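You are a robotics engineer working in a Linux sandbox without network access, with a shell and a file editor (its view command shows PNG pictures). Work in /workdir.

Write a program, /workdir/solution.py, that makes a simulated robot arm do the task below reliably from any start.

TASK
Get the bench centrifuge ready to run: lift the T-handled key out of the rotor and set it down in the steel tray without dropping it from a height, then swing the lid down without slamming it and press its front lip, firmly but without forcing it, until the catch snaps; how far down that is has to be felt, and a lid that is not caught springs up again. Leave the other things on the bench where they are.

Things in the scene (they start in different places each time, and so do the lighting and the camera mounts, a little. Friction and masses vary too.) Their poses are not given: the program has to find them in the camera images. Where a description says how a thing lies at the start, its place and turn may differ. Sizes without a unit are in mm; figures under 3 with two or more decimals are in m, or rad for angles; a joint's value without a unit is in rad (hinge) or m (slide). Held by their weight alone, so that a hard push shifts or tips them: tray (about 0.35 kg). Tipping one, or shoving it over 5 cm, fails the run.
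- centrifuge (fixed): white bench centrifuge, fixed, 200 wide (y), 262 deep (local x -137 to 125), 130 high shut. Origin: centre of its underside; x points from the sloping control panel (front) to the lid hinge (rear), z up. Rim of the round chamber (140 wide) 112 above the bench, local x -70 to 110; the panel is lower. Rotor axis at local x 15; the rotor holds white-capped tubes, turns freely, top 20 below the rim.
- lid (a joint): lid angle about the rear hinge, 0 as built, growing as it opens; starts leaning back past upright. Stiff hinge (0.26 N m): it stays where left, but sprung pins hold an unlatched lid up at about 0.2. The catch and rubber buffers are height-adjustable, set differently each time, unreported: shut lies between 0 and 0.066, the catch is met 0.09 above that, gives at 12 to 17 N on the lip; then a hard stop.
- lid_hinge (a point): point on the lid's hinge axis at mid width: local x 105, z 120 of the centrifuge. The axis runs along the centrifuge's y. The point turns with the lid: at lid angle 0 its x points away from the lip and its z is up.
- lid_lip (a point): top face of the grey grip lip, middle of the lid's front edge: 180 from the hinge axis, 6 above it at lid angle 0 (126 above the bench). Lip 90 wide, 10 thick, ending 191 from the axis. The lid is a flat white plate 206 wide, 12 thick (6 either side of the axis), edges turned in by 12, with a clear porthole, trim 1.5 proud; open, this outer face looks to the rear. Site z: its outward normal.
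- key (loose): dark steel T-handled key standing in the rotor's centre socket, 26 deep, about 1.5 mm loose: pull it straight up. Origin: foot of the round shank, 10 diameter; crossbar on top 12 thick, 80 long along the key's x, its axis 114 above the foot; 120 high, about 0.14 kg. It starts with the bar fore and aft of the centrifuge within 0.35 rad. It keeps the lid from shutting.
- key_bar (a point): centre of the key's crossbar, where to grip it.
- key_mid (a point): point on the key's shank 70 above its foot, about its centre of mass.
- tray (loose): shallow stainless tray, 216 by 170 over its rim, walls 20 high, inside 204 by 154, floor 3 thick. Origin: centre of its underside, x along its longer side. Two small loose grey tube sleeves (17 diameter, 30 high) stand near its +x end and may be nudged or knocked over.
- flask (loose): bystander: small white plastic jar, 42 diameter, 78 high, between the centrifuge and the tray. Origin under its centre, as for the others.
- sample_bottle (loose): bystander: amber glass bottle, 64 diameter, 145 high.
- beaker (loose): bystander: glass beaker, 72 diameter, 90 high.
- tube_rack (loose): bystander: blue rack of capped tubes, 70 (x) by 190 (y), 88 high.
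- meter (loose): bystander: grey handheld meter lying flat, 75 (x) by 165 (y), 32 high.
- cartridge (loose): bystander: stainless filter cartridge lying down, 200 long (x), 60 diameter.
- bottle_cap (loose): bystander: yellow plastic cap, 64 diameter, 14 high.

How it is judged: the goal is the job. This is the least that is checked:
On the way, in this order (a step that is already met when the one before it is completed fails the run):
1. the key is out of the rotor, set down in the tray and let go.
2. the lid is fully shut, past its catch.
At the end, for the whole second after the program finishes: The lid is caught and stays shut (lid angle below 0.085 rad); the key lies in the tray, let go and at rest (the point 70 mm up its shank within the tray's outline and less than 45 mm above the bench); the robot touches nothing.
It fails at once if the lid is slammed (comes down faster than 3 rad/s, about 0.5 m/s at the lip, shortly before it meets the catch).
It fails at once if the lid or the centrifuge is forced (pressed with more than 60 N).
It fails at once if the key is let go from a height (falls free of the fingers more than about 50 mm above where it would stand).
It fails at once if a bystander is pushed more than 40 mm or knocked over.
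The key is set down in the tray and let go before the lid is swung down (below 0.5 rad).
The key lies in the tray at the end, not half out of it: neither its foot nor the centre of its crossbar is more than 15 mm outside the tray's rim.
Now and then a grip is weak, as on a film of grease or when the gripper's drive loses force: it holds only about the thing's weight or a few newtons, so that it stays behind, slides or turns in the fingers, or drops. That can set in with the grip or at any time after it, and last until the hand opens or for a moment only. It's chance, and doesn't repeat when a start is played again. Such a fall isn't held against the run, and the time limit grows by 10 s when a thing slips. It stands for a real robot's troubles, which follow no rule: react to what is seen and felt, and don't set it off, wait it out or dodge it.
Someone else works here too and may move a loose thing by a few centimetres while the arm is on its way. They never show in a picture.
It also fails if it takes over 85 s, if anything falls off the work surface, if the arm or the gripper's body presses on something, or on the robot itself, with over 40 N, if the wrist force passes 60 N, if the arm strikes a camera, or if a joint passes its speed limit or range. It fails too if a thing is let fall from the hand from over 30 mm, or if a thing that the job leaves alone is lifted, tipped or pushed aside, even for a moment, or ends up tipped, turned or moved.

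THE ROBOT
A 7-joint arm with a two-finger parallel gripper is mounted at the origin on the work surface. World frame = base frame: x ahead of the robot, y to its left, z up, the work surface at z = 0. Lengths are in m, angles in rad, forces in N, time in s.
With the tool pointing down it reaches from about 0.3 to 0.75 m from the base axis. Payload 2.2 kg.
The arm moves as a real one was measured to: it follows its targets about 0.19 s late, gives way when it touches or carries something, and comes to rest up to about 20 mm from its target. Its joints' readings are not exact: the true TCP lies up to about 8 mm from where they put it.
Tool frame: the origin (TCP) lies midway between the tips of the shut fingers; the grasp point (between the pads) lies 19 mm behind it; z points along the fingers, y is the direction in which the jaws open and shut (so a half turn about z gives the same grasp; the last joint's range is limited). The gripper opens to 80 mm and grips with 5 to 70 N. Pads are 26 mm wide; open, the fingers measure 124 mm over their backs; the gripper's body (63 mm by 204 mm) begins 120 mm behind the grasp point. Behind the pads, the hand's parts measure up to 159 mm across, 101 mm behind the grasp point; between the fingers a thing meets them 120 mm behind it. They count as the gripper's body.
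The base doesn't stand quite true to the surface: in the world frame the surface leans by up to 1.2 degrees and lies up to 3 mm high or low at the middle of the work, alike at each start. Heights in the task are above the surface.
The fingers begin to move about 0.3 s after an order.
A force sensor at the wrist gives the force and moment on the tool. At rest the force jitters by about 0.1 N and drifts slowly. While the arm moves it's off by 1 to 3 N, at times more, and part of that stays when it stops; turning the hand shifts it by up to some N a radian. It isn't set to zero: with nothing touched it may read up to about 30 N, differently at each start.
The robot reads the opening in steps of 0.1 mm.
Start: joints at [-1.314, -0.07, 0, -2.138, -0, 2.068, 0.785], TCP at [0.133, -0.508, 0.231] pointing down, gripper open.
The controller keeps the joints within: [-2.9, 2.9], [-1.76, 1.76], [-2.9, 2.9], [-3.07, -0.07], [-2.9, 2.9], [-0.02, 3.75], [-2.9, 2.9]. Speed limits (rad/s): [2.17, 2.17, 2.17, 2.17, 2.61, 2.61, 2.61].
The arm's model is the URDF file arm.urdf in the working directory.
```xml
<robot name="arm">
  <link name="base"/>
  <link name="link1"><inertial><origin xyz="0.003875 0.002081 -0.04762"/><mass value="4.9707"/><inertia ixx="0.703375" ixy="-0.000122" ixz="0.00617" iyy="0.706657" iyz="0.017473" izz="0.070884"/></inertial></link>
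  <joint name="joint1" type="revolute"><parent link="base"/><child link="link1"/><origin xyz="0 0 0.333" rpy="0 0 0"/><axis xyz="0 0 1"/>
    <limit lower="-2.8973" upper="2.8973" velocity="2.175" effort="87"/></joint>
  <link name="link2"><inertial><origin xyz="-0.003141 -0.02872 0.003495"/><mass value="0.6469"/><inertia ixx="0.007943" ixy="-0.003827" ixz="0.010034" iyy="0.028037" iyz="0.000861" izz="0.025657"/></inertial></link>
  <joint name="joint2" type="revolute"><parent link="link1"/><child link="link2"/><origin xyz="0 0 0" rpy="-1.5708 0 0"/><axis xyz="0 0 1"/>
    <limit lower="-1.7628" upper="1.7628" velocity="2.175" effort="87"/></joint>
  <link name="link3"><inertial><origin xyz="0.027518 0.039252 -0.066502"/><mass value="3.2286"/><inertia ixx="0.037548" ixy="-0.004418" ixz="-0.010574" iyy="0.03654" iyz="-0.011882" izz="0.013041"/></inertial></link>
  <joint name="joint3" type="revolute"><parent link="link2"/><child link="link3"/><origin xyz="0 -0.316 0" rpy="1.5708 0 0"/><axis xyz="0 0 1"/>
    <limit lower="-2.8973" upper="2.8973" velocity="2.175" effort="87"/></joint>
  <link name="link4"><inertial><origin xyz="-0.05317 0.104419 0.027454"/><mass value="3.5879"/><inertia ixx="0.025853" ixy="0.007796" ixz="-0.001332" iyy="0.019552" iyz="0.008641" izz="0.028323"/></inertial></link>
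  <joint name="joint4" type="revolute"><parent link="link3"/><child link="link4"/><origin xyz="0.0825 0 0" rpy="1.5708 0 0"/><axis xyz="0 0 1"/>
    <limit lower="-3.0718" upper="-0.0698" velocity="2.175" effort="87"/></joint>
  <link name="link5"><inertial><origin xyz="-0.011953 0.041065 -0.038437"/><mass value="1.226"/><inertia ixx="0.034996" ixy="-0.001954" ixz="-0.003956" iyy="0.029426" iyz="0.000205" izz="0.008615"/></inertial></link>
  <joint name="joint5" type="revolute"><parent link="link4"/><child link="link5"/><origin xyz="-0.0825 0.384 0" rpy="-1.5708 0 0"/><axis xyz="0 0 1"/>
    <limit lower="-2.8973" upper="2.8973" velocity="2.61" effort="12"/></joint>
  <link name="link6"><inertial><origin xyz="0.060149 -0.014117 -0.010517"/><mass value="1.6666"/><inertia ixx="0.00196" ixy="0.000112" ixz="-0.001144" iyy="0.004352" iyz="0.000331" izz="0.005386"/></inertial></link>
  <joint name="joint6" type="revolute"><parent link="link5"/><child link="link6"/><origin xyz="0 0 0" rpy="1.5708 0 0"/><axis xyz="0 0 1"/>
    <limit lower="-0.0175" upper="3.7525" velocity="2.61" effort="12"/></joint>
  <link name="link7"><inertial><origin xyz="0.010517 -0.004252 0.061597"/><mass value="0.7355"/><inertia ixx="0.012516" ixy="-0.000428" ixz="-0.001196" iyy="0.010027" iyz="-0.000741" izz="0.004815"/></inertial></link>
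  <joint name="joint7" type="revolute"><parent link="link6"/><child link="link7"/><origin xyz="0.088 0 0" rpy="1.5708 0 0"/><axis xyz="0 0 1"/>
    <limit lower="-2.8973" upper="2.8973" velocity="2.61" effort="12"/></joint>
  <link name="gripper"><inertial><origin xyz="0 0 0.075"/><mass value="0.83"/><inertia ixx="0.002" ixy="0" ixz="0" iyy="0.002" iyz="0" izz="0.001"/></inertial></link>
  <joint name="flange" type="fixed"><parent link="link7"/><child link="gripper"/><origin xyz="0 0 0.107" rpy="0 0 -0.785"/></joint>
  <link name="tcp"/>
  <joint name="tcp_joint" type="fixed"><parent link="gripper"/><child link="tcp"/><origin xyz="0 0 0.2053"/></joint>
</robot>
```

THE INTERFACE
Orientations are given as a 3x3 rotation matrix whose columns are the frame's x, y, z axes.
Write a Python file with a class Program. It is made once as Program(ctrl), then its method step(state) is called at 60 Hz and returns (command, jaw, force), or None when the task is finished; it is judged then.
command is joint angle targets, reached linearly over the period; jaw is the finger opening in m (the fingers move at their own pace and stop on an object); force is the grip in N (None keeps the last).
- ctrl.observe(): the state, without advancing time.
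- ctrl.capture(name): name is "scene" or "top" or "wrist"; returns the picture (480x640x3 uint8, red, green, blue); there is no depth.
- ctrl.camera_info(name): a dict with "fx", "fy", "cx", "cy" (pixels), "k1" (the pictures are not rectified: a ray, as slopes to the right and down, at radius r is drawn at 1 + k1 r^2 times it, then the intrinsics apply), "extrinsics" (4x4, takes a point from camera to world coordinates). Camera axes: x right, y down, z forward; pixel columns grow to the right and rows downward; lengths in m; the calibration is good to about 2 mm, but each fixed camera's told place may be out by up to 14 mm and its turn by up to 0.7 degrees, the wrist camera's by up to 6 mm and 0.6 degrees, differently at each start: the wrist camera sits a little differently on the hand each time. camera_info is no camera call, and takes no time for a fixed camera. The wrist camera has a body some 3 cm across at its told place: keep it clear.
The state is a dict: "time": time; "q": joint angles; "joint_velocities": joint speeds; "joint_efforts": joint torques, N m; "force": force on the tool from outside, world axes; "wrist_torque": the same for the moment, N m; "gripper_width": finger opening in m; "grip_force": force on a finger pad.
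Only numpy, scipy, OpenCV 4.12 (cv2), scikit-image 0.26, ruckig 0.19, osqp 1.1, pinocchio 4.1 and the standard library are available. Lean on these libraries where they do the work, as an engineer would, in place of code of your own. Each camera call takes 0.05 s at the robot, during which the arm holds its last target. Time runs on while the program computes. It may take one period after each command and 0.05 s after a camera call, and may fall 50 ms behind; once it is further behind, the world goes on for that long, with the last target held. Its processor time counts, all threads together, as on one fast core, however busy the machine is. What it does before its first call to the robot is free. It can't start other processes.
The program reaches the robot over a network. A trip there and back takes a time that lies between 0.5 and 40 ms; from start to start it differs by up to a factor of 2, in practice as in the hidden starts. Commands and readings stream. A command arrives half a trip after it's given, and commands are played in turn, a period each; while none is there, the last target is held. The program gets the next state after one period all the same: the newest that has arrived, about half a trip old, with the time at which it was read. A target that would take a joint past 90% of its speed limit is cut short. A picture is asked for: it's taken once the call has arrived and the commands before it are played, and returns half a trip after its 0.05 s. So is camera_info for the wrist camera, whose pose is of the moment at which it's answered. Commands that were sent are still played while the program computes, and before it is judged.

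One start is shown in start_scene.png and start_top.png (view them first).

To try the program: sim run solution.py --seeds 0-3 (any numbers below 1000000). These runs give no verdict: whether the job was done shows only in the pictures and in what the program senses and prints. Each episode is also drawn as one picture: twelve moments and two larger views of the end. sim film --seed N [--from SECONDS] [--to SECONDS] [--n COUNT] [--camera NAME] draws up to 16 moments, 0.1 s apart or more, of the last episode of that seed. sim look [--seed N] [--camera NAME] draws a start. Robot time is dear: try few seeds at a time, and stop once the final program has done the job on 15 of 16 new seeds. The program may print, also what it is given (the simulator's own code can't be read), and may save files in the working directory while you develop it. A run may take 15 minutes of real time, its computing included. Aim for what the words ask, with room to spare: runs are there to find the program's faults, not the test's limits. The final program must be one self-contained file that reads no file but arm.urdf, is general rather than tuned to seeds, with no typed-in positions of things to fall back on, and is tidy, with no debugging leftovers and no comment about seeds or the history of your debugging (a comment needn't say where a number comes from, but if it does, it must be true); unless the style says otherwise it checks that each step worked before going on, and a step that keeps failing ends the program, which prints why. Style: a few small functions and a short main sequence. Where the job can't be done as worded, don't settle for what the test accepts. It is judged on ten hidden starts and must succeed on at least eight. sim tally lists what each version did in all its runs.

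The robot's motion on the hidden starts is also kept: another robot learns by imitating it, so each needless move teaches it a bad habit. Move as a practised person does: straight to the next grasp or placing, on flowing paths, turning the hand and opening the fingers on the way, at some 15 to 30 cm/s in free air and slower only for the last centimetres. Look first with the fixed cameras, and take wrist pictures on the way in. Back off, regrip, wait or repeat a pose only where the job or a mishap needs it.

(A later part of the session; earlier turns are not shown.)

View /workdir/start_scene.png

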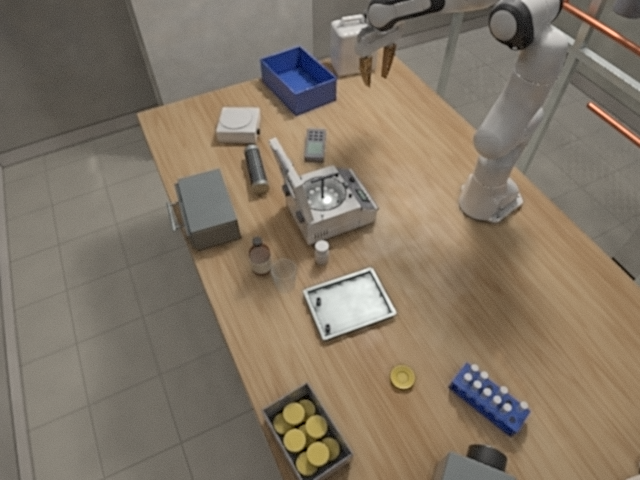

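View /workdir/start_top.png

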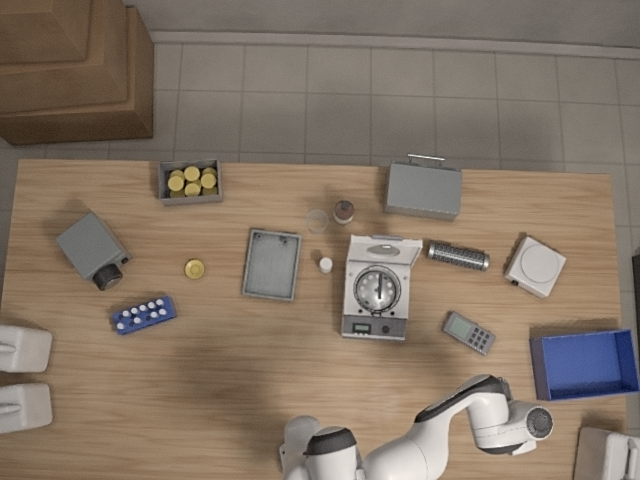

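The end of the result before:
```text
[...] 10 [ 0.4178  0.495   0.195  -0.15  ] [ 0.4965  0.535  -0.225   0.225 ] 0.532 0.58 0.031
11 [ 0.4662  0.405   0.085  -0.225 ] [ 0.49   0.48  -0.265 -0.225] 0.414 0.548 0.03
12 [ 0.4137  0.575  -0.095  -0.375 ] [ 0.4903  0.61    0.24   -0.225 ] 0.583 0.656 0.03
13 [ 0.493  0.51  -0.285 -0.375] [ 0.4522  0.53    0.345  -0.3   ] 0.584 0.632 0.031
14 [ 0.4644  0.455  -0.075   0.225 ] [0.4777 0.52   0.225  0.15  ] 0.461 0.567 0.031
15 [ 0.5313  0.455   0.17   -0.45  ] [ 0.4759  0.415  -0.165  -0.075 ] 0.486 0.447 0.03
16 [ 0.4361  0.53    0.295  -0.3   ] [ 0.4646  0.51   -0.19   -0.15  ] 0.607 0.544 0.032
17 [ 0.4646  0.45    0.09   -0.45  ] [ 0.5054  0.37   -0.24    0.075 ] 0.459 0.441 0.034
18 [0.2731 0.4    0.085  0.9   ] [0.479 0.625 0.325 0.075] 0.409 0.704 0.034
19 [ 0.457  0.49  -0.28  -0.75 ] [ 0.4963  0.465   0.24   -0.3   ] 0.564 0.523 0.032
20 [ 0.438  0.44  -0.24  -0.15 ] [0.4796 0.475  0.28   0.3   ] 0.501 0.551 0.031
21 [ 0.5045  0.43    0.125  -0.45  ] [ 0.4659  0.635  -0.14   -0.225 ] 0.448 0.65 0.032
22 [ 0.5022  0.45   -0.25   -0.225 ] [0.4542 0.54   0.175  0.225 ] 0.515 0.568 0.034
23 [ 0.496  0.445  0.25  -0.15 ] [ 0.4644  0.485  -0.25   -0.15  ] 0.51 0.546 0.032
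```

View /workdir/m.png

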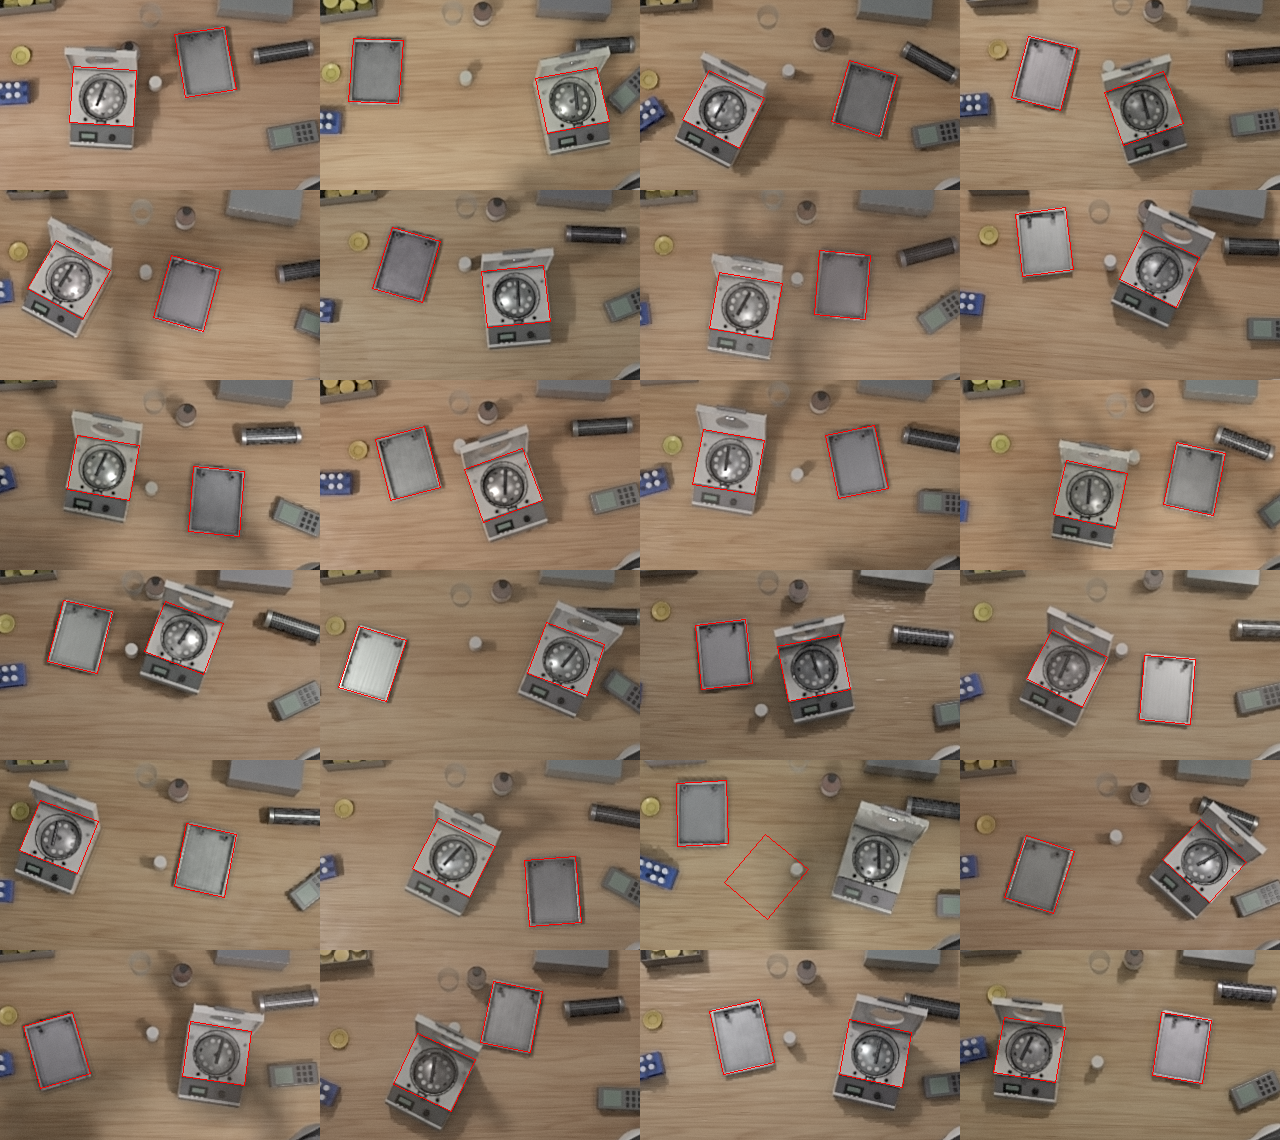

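```bash
cd /workdir; cat > ex.py <<'E'
import numpy as np, cv2, pickle, pinocchio as pin, ruckig
from scipy.spatial.transform import Rotation as Rot
E
sed -n '2,/^if __name/p' v1.py | head -n -1 >> ex.py; cat >> ex.py <<'E'
M=pin.buildModelFromUrdf('arm.urdf'); D=M.createData(); TCP=M.getFrameId('tcp')
DOWN=np.diag([1.,-1,-1])
def fk(q):
    pin.framesForwardKinematics(M,D,q); return D.oMf[TCP].homogeneous.copy()
def ik(p,q):
    R=Rot.from_euler('ZXY',p[3:]).as_matrix()@DOWN
    for _ in range(3):
        T=fk(q); J=pin.computeFrameJacobian(M,D,q,TCP,pin.LOCAL_WORLD_ALIGNED)
        e=np.r_[p[:3]-T[:3,3],pin.log3(R@T[:3,:3].T),-q[2]]; J=np.vstack([J,np.eye(7)[2]])
        q=q+np.linalg.solve(J.T@J+1e-4*np.eye(7),J.T@e)
    return q
class Program:
    def __init__(s,c): s.c=c; s.g=s.main(); s.log=[]; s.pics=[]
    def step(s,st):
        s.st=st
        try: next(s.g)
        except StopIteration:
            k=int(abs(s.log[0][0]['force'][0])*1e4); pickle.dump((s.log,s.pics),open(f'd/e{k}.pkl','wb')); print(k); return None
        s.log.append((st,s.q.copy())); return s.q,s.jaw,20
    def go(s,p,v=.25,w=40):
        i=ruckig.InputParameter(6);o=ruckig.OutputParameter(6);r=ruckig.Ruckig(6,1/60)
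        i.current_position=s.p;i.target_position=p;i.max_velocity=[v]*3+[1]*3;i.max_acceleration=[.7]*3+[3]*3;i.max_jerk=[4]*3+[15]*3
        while r.update(i,o)==ruckig.Result.Working:
            o.pass_to_input(i); s.p=np.array(o.new_position); s.q=ik(s.p,s.q); yield
        for _ in range(w): yield
        s.pic('wrist')
    def pic(s,n):
        s.pics.append((n,s.c.capture(n),s.c.camera_info(n),s.c.observe())); return s.pics[-1][1:3]
    def main(s):
        s.q=s.st['q'].copy(); T=fk(s.q); s.p=np.r_[T[:3,3],Rot.from_matrix(T[:3,:3]@DOWN).as_euler('ZXY')]; s.jaw=.08
        t=s.pic('top'); s.pic('scene'); _,x,y,a=findc(*t); _,tx,ty,ta=findt(*t)
        P=lambda lx,z,l:np.array([x+lx*np.cos(a),y+lx*np.sin(a),z,a,0,-l])
        yield from s.go(P(-.03,.29,.35),w=90)
        yield from s.go(P(-.01,.225,.35))
        s.jaw=0
        yield from s.go(P(-.03,.29,.35))
        yield from s.go(np.array([tx-.03,ty,.2,ta,0,0]))
E
sim run ex.py --seeds 7-8; ls d pics
```

```text
seed 7: ran (10.82 s)
  peaks (forces smoothed over 0.04 s; joint_speed as a share of its limit): {'wrist_N': 1.74, 'joint_speed': 0.36}
  printed:
    26779
seed 8: ran (11.89 s)
  peaks (forces smoothed over 0.04 s; joint_speed as a share of its limit): {'wrist_N': 1.43, 'joint_speed': 0.4}
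  printed:
    2052
seed 7 drawn, picture: /workdir/pics/film_28_7.png
seed 8 drawn, picture: /workdir/pics/film_28_8.png
2 run
d:
e2052.pkl
e26779.pkl
s0.pkl
s1.pkl
s10.pkl
s11.pkl
s12.pkl
s13.pkl
s14.pkl
s15.pkl
s16.pkl
s17.pkl
s18.pkl
s19.pkl
s2.pkl
s20.pkl
s21.pkl
s22.pkl
s23.pkl
s3.pkl
s4.pkl
s5.pkl
s6.pkl
s7.pkl
s8.pkl
s9.pkl

pics:
film_28_7.png
film_28_8.png
```

```bash
cd /workdir; python3 - <<'E'
from u import *
rows=[]
for k in (26779,2052):
    log,pics=pickle.load(open(f'd/e{k}.pkl','rb'))
    rows.append(np.hstack([pics[i][1][...,::-1] for i in (2,3,5)]))
    for st,q in log[::12]:
        print('%.2f'%st['time'],fk(q)[:3,3],((fk(st['q'])-fk(q))[:3,3]*1e3).round(1),((st['q']-q)*1e3).round(0),(st['force']-log[0][0]['force']).round(1),round(st['gripper_width'],4))
cv2.imwrite('m.png',np.vstack(rows))
E
python3 -c "import matplotlib"
```

View /workdir/m.png

View /workdir/pics/film_28_7.png

```text
0.00 [ 0.1324 -0.504   0.2267] [-0. -0. -0.] [-0.  0.  0.  0.  0. -0.  0.] [0. 0. 0.] 0.0805
0.31 [ 0.1391 -0.4973  0.2308] [-7.2 -5.  -6.1] [-16.  34.  -0.  29.  -0. -18.  10.] [ 0.1 -0.2  0.5] 0.0805
0.51 [ 0.171  -0.4655  0.2374] [-33.4 -30.7 -14.9] [-81. 125.  -0. 114.  -2. -54.  24.] [-1.6 -1.  -0.2] 0.0801
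0.71 [ 0.22   -0.4185  0.2439] [-48.6 -52.3 -16.8] [-137.  169.    2.  150.   -0.  -61.   -9.] [-2.1 -1.2  0. ] 0.08
0.91 [ 0.27   -0.3709  0.2505] [-45.1 -52.4 -13.9] [-151.  146.    9.  125.    5.  -61.  -42.] [-0.6  0.9 -1.8] 0.08
1.11 [ 0.32   -0.3233  0.2571] [-44.3 -47.6 -12.3] [-159.  101.   12.   82.   17.  -60.  -58.] [-0.4  1.6 -0.7] 0.08
1.31 [ 0.37   -0.2757  0.2636] [-46.3 -44.2 -12.7] [-163.   53.   12.   39.   33.  -60.  -69.] [-2.1  0.6  1.2] 0.08
1.51 [ 0.42   -0.228   0.2702] [-49.1 -42.7 -13.2] [-158.    7.   12.   -1.   40.  -61.  -68.] [0.1 2.3 1.2] 0.08
1.71 [ 0.47   -0.1804  0.2767] [-53.8 -41.2 -13.5] [-145.  -42.   12.  -45.   41.  -60.  -57.] [-1.1  0.9  0.4] 0.08
1.91 [ 0.5112 -0.1399  0.2833] [-53.  -32.5 -13.6] [-110.  -75.   12.  -77.   31.  -55.  -18.] [ 0.6  2.  -2.2] 0.08
2.11 [ 0.5265 -0.1246  0.2894] [-30.2  -8.2 -13.8] [-44. -38.  12. -45.  22. -45.  11.] [-0.7  1.2 -0.4] 0.08
2.31 [ 0.5271 -0.124   0.29  ] [-13.3   5.8 -11.5] [-10. -12.  12. -26.  16. -19.  12.] [-1.6  2.3 -0.5] 0.08
2.51 [ 0.5271 -0.124   0.29  ] [-11.5   5.5 -10.4] [ -9. -10.  12. -23.  14. -16.  12.] [-1.9  1.5 -0.3] 0.08
2.71 [ 0.5271 -0.124   0.29  ] [-11.4   5.4 -10.3] [ -9. -10.  12. -23.  14. -16.  12.] [-2.2  1.5 -0.2] 0.08
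2.91 [ 0.5271 -0.124   0.29  ] [-11.4   5.4 -10.3] [ -9. -10.  12. -23.  14. -16.  12.] [-2.1  1.5 -0.3] 0.08
3.11 [ 0.5271 -0.124   0.29  ] [-11.4   5.4 -10.3] [ -9. -10.  12. -23.  14. -16.  12.] [-2.1  1.5 -0.2] 0.08
3.31 [ 0.5271 -0.124   0.29  ] [-11.4   5.4 -10.3] [ -9. -10.  12. -23.  14. -16.  12.] [-2.2  1.5 -0.2] 0.08
3.51 [ 0.5271 -0.124   0.29  ] [-11.4   5.4 -10.3] [ -9. -10.  12. -23.  14. -16.  12.] [-2.1  1.5 -0.3] 0.08
3.71 [ 0.5271 -0.124   0.29  ] [-11.4   5.4 -10.2] [ -9. -10.  12. -23.  14. -16.  12.] [-2.   1.4 -0.2] 0.08
3.96 [ 0.5309 -0.1257  0.2833] [-15.2   7.1  -3.5] [ -6. -29.  12. -22.  15. -35.  13.] [-2.2  1.2 -0.2] 0.08
4.16 [ 0.5367 -0.1278  0.2556] [-17.3   8.1  20.5] [ -3. -65.  11.   5.  20. -94.   7.] [-3.4 -0.1  1.1] 0.08
4.36 [ 0.5426 -0.1299  0.2297] [-15.1   7.8  23.9] [   1.  -68.    8.   10.   22. -100.    0.] [-1.9  1.7  0. ] 0.08
4.56 [ 0.5457 -0.1313  0.225 ] [-12.3   7.6  -0.5] [  3. -24.   5. -10.  18. -44.   1.] [-2.   1.5 -0.4] 0.08
4.76 [ 0.5457 -0.1313  0.225 ] [ -9.2   6.7 -10.5] [  3.   2.   4. -10.  17. -21.   1.] [-2.1  1.3 -0.6] 0.08
4.96 [ 0.5457 -0.1313  0.225 ] [ -8.7   6.6 -10.3] [  3.   2.   4. -10.  17. -19.   1.] [-2.   1.2  0.3] 0.08
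5.16 [ 0.5457 -0.1313  0.225 ] [ -8.6   6.7 -10.3] [  3.   2.   4. -10.  17. -19.   1.] [-2.   1.2  0. ] 0.08
5.42 [ 0.5438 -0.1303  0.2273] [ -6.8   5.6 -12.5] [  1.  11.   4.  -7.  17. -13.  -0.] [-2.1  1.3  0.2] 0.08
5.62 [ 0.538  -0.1282  0.2488] [ -0.7   3.5 -33.1] [ -2.  57.   4. -18.  10.  46.   5.] [-2.2  1.2 -0.9] 0.0789
5.82 [ 0.5321 -0.1262  0.2788] [  5.1   0.7 -47. ] [ -6.  80.   4. -39.   3. 101.  12.] [-3.5  0.5 -0.6] 0.061
6.02 [ 0.5272 -0.1241  0.2899] [  5.3  -2.2 -26.6] [ -8.  51.   4. -16.   2.  56.  12.] [-2.   0.9  0.9] 0.041
6.22 [ 0.5271 -0.124   0.29  ] [-0.4 -1.6 -9.5] [ -8.  12.   4. -11.   2.  18.  12.] [-2.7  1.8  0.3] 0.021
6.42 [ 0.5271 -0.124   0.29  ] [-1.5 -1.1 -8.4] [ -7.   8.   4. -11.   2.  12.  12.] [-2.2  1.3 -0.1] 0.0021
6.62 [ 0.5271 -0.124   0.29  ] [-1.7 -1.2 -8.5] [ -7.   8.   4. -11.   2.  12.  12.] [-2.1  1.2  0.2] 0.0005
6.87 [ 0.5275 -0.1236  0.2896] [-2.1 -1.5 -8.1] [ -8.   6.   4. -13.   1.  13.  13.] [-2.3  1.5  0.1] 0.0005
7.07 [ 0.5356 -0.1097  0.2814] [-10.8 -14.6  -0.5] [-30. -37.   4. -47. -17.  31.  43.] [-2.7  0.9  0.4] 0.0005
7.27 [ 0.5454 -0.0696  0.2713] [-19.9 -42.    2.7] [-80. -66.   4. -76. -25.  46.  25.] [-1.8  0.4  0.8] 0.0005
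7.47 [ 0.5553 -0.0197  0.2612] [-20.9 -53.8   2.5] [-99. -80.   4. -93. -23.  53.   3.] [-1.8 -0.5 -0.7] 0.0005
7.67 [0.5651 0.0303 0.2511] [-20.7 -53.1   2.6] [ -93.  -95.    4. -112.  -22.   58.  -10.] [-2.1  3.2 -1.8] 0.0005
7.87 [0.5749 0.0803 0.241 ] [-21.3 -53.8   3.4] [ -88. -112.    4. -134.  -23.   65.  -11.] [-1.   2.7  1.2] 0.0005
8.07 [0.5848 0.1303 0.2309] [-22.  -55.2   4.2] [ -83. -128.    4. -159.  -24.   74.   -6.] [-4.  2.  1.] 0.0005
8.27 [0.5946 0.1803 0.2208] [-22.6 -56.5   4.8] [ -77. -144.    4. -187.  -25.   87.   -0.] [-1.4  0.4  0.4] 0.0005
8.47 [0.6045 0.2244 0.2107] [-23.1 -52.    5.3] [ -62. -155.    4. -212.  -26.  100.   19.] [-2.6  2.6 -0.2] 0.0005
8.67 [0.6137 0.2437 0.2013] [-22.9 -28.3   4.7] [ -23. -137.    4. -196.  -27.   99.   56.] [-1.9  2.1  0.5] 0.0005
8.87 [0.615 0.245 0.2  ] [-13.4  -8.5  -4.9] [ -0. -55.   4. -98. -23.  53.  38.] [-1.8  1.9 -0.6] 0.0005
9.07 [0.615 0.245 0.2  ] [ -6.2  -5.3 -10.1] [  0. -17.   4. -51. -22.  34.  27.] [-2.7  1.4 -0.5] 0.0005
9.27 [0.615 0.245 0.2  ] [-4.8 -4.8 -8.3] [  0. -13.   4. -41. -22.  27.  24.] [-2.9  0.9 -0.7] 0.0005
0.00 [ 0.1324 -0.5041  0.2267] [-0. -0. -0.] [ 0.  0. -0.  0. -0. -0.  0.] [0. 0. 0.] 0.0805
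0.31 [ 0.1391 -0.4973  0.2298] [-7.1 -5.  -5. ] [-16.  30.   0.  26.  -0. -15.   9.] [-0.2 -0.1  0.1] 0.0805
0.51 [ 0.1623 -0.4654  0.234 ] [-25.  -30.3 -12.3] [-65. 119.  -0. 110.  -1. -43.  23.] [-1.  -0.6 -0.4] 0.0801
0.71 [ 0.1872 -0.4164  0.2383] [-24.7 -53.3 -14.5] [-91. 194.   2. 176.  -2. -49.  14.] [ 0.4 -0.7 -0.7] 0.08
0.91 [ 0.2121 -0.3664  0.2426] [-20.1 -56.  -11.8] [-104.  205.    7.  175.   -1.  -42.   -5.] [ 2.3  0.9 -1.6] 0.08
1.11 [ 0.237  -0.3164  0.2469] [-21.1 -53.6  -9.3] [-124.  189.    8.  147.    4.  -33.  -40.] [0.3 0.7 0.5] 0.08
1.31 [ 0.2619 -0.2664  0.2511] [-22.3 -52.   -9.1] [-146.  167.    9.  115.   13.  -19.  -69.] [3.3 0.2 0.4] 0.08
1.51 [ 0.2868 -0.2164  0.2554] [-21.5 -50.7  -9.8] [-167.  137.   10.   82.   28.   -7.  -94.] [ 1.7 -1.4  1. ] 0.08
1.71 [ 0.3118 -0.1664  0.2597] [-21.2 -49.6 -10.2] [-182.   98.   11.   49.   42.   -4. -114.] [ 1.8 -0.4  0.6] 0.08
1.91 [ 0.3367 -0.1164  0.264 ] [-23.1 -48.7 -10.5] [-188.   49.   11.   17.   49.  -13. -123.] [ 3.1 -1.  -0.3] 0.08
2.11 [ 0.3616 -0.0664  0.2683] [-27.5 -47.7 -10.6] [-182.   -2.   11.  -10.   53.  -35. -120.] [ 2.9  1.  -0.9] 0.08
2.31 [ 0.3865 -0.0164  0.2725] [-32.8 -47.8 -11.4] [-166.  -59.   11.  -47.   54.  -49. -107.] [ 3.9 -1.   2.4] 0.08
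2.51 [0.4114 0.0336 0.2768] [-38.2 -49.1 -12. ] [-145. -113.   11.  -87.   54.  -51.  -89.] [ 4.6 -0.5 -0.8] 0.08
2.71 [0.4363 0.0835 0.2811] [-40.8 -51.2 -11.1] [-124. -142.   11. -112.   52.  -50.  -69.] [3.8 0.1 0.2] 0.08
2.91 [0.4611 0.1243 0.2854] [-41.8 -44.4 -10.5] [ -85. -143.   11. -120.   42.  -49.  -26.] [2.4 0.2 0.3] 0.08
3.11 [0.4749 0.139  0.2895] [-31.5 -19.4 -11.2] [-31. -82.  11. -78.  31. -38.   7.] [ 4.2 -2.   2.1] 0.08
3.31 [0.4753 0.1395 0.29  ] [-15.4  -4.2 -11.3] [-11. -22.  11. -34.  20. -14.   8.] [4.7 0.6 0.8] 0.08
3.51 [0.4753 0.1395 0.29  ] [-11.7  -3.  -11.1] [-11.  -9.  11. -24.  17. -13.   8.] [4.2 0.2 0.8] 0.08
3.71 [0.4753 0.1395 0.29  ] [-11.3  -2.9 -10.6] [-11.  -9.  11. -23.  16. -13.   8.] [4.4 0.  1. ] 0.08
3.91 [0.4753 0.1395 0.29  ] [-11.3  -2.9 -10.6] [-11.  -9.  11. -23.  16. -13.   8.] [4.4 0.1 0.8] 0.08
4.11 [0.4753 0.1395 0.29  ] [-11.3  -2.9 -10.5] [-11.  -9.  11. -23.  16. -13.   8.] [4.1 0.2 0.9] 0.08
4.31 [0.4753 0.1395 0.29  ] [-11.3  -2.9 -10.5] [-11.  -9.  11. -23.  16. -13.   8.] [4.4 0.2 0.9] 0.08
4.51 [0.4753 0.1395 0.29  ] [-11.3  -2.9 -10.5] [-11.  -9.  11. -23.  16. -13.   8.] [4.3 0.1 0.9] 0.08
4.71 [0.4753 0.1395 0.29  ] [-11.3  -2.9 -10.5] [-11.  -9.  11. -23.  16. -13.   8.] [4.4 0.2 0.9] 0.08
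4.96 [0.4793 0.1387 0.2833] [-15.3  -2.2  -3.8] [ -4. -26.  11. -19.  18. -34.   9.] [4.3 0.4 0.9] 0.08
5.16 [0.4856 0.1379 0.2556] [-18.2  -0.4  20.8] [  8. -62.   9.  13.  30. -98.  -4.] [ 4.8 -0.2  1.7] 0.08
5.36 [0.4919 0.1371 0.2297] [-16.9   1.3  24.2] [  17.  -67.    3.   16.   36. -105.  -18.] [ 3.4 -0.8  0.8] 0.08
5.56 [0.4951 0.1365 0.225 ] [-14.2   0.4   0.2] [ 11. -24.   1.  -7.  25. -47. -18.] [ 3.7 -0.3  0. ] 0.08
5.76 [0.4951 0.1365 0.225 ] [-10.8  -0.1  -9.4] [  5.   2.   1.  -8.  22. -23. -18.] [ 4.6 -0.   0.4] 0.08
5.96 [0.4951 0.1365 0.225 ] [-10.4   0.1  -9.3] [  5.   2.   1.  -8.  22. -21. -18.] [4.6 0.1 1. ] 0.08
6.16 [0.4951 0.1365 0.225 ] [-10.3   0.2  -9.3] [  5.   2.   1.  -8.  22. -21. -18.] [4.5 0.1 1.1] 0.08
6.42 [0.4932 0.137  0.2273] [ -8.4  -0.3 -11.5] [  2.  11.   1.  -6.  21. -14. -19.] [4.4 0.  1.1] 0.08
6.62 [0.4869 0.1378 0.2488] [ -1.9  -1.  -32.3] [-10.  56.   1. -22.   5.  50.  -7.] [4.8 1.  0.5] 0.0789
6.82 [0.4807 0.1386 0.2788] [  5.1  -3.  -46.6] [-21.  79.   1. -46. -12. 106.   8.] [ 4.1 -0.4  0.2] 0.061
7.02 [0.4755 0.1394 0.2899] [  7.   -4.8 -26.2] [-18.  49.   1. -23. -17.  61.   8.] [5.  0.9 1.6] 0.041
7.22 [0.4753 0.1395 0.29  ] [ 1.6 -4.8 -9.5] [ -8.  11.   1. -15. -17.  21.   8.] [2.8 0.3 1.4] 0.021
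7.42 [0.4753 0.1395 0.29  ] [ 0.4 -5.1 -8.4] [ -7.   7.   1. -15. -17.  16.   8.] [4.1 0.1 0.6] 0.0021
7.62 [0.4753 0.1395 0.29  ] [ 0.2 -5.2 -8.5] [ -7.   7.   1. -15. -17.  15.   8.] [4.3 0.  1.1] 0.0005
7.88 [0.475  0.1391 0.2896] [ 0.6 -4.8 -8.1] [ -6.   8.   1. -14. -19.  15.  12.] [4.3 0.2 1.1] 0.0005
8.07 [0.468  0.1252 0.2816] [ 6.5  9.  -0.8] [ 27.  20.   1.   6. -53.  22.  74.] [4.5 0.3 1. ] 0.0005
8.28 [0.4599 0.0851 0.2718] [ 8.6 41.2  1.6] [104.  49.   1.  38. -78.  16. 166.] [4.6 2.4 1.5] 0.0005
8.47 [0.4518 0.0352 0.2621] [11.8 51.2  0.1] [137.  56.  -3.  39. -81.  20. 200.] [ 6.1  2.  -1.1] 0.0005
8.68 [ 0.4438 -0.0148  0.2524] [12.1 47.2  0.7] [137.  31.  -8.  19. -71.  25. 194.] [ 6.   1.3 -0. ] 0.0005
8.88 [ 0.4357 -0.0648  0.2426] [ 9.7 46.1  1.9] [136.  -4.  -8.  -8. -58.  28. 185.] [6.4 1.2 0.2] 0.0005
9.07 [ 0.4277 -0.1148  0.2329] [ 5.3 46.8  4.7] [132. -51.  -8. -42. -44.  28. 172.] [ 4.9 -0.3  2. ] 0.0005
9.28 [ 0.4196 -0.1648  0.2232] [-0.2 48.5  3.5] [124. -93.  -8. -86. -31.  38. 155.] [4.3 2.2 0.4] 0.0005
9.47 [ 0.4115 -0.2128  0.2135] [-2.7 48.4  3.9] [ 110. -116.   -8. -112.  -19.   44.  134.] [ 4.   1.9 -1.1] 0.0005
9.68 [ 0.4035 -0.2407  0.2037] [-2.6 31.5  4.6] [ 65. -99.  -8. -98.  -2.  46.  81.] [ 4.1 -2.   0.8] 0.0005
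9.88 [ 0.4   -0.245  0.2  ] [-4.5  9.5 -2.5] [ 17. -42.  -8. -55.   6.  35.  30.] [ 5.3 -0.8  0.7] 0.0005
10.07 [ 0.4   -0.245  0.2  ] [-4.2  4.7 -8.9] [  9. -10.  -8. -35.   6.  29.  16.] [ 4.8  0.3 -0.2] 0.0005
10.28 [ 0.4   -0.245  0.2  ] [-3.7  4.3 -8.4] [  9.  -7.  -8. -31.   6.  25.  15.] [5.3 0.7 0.5] 0.0005
10.47 [ 0.4   -0.245  0.2  ] [-3.5  4.2 -8. ] [  9.  -7.  -8. -29.   6.  24.  14.] [5.1 0.3 0.1] 0.0005
Traceback (most recent call last):
  File "<string>", line 1, in <module>
    import matplotlib
ModuleNotFoundError: No module named 'matplotlib'
```

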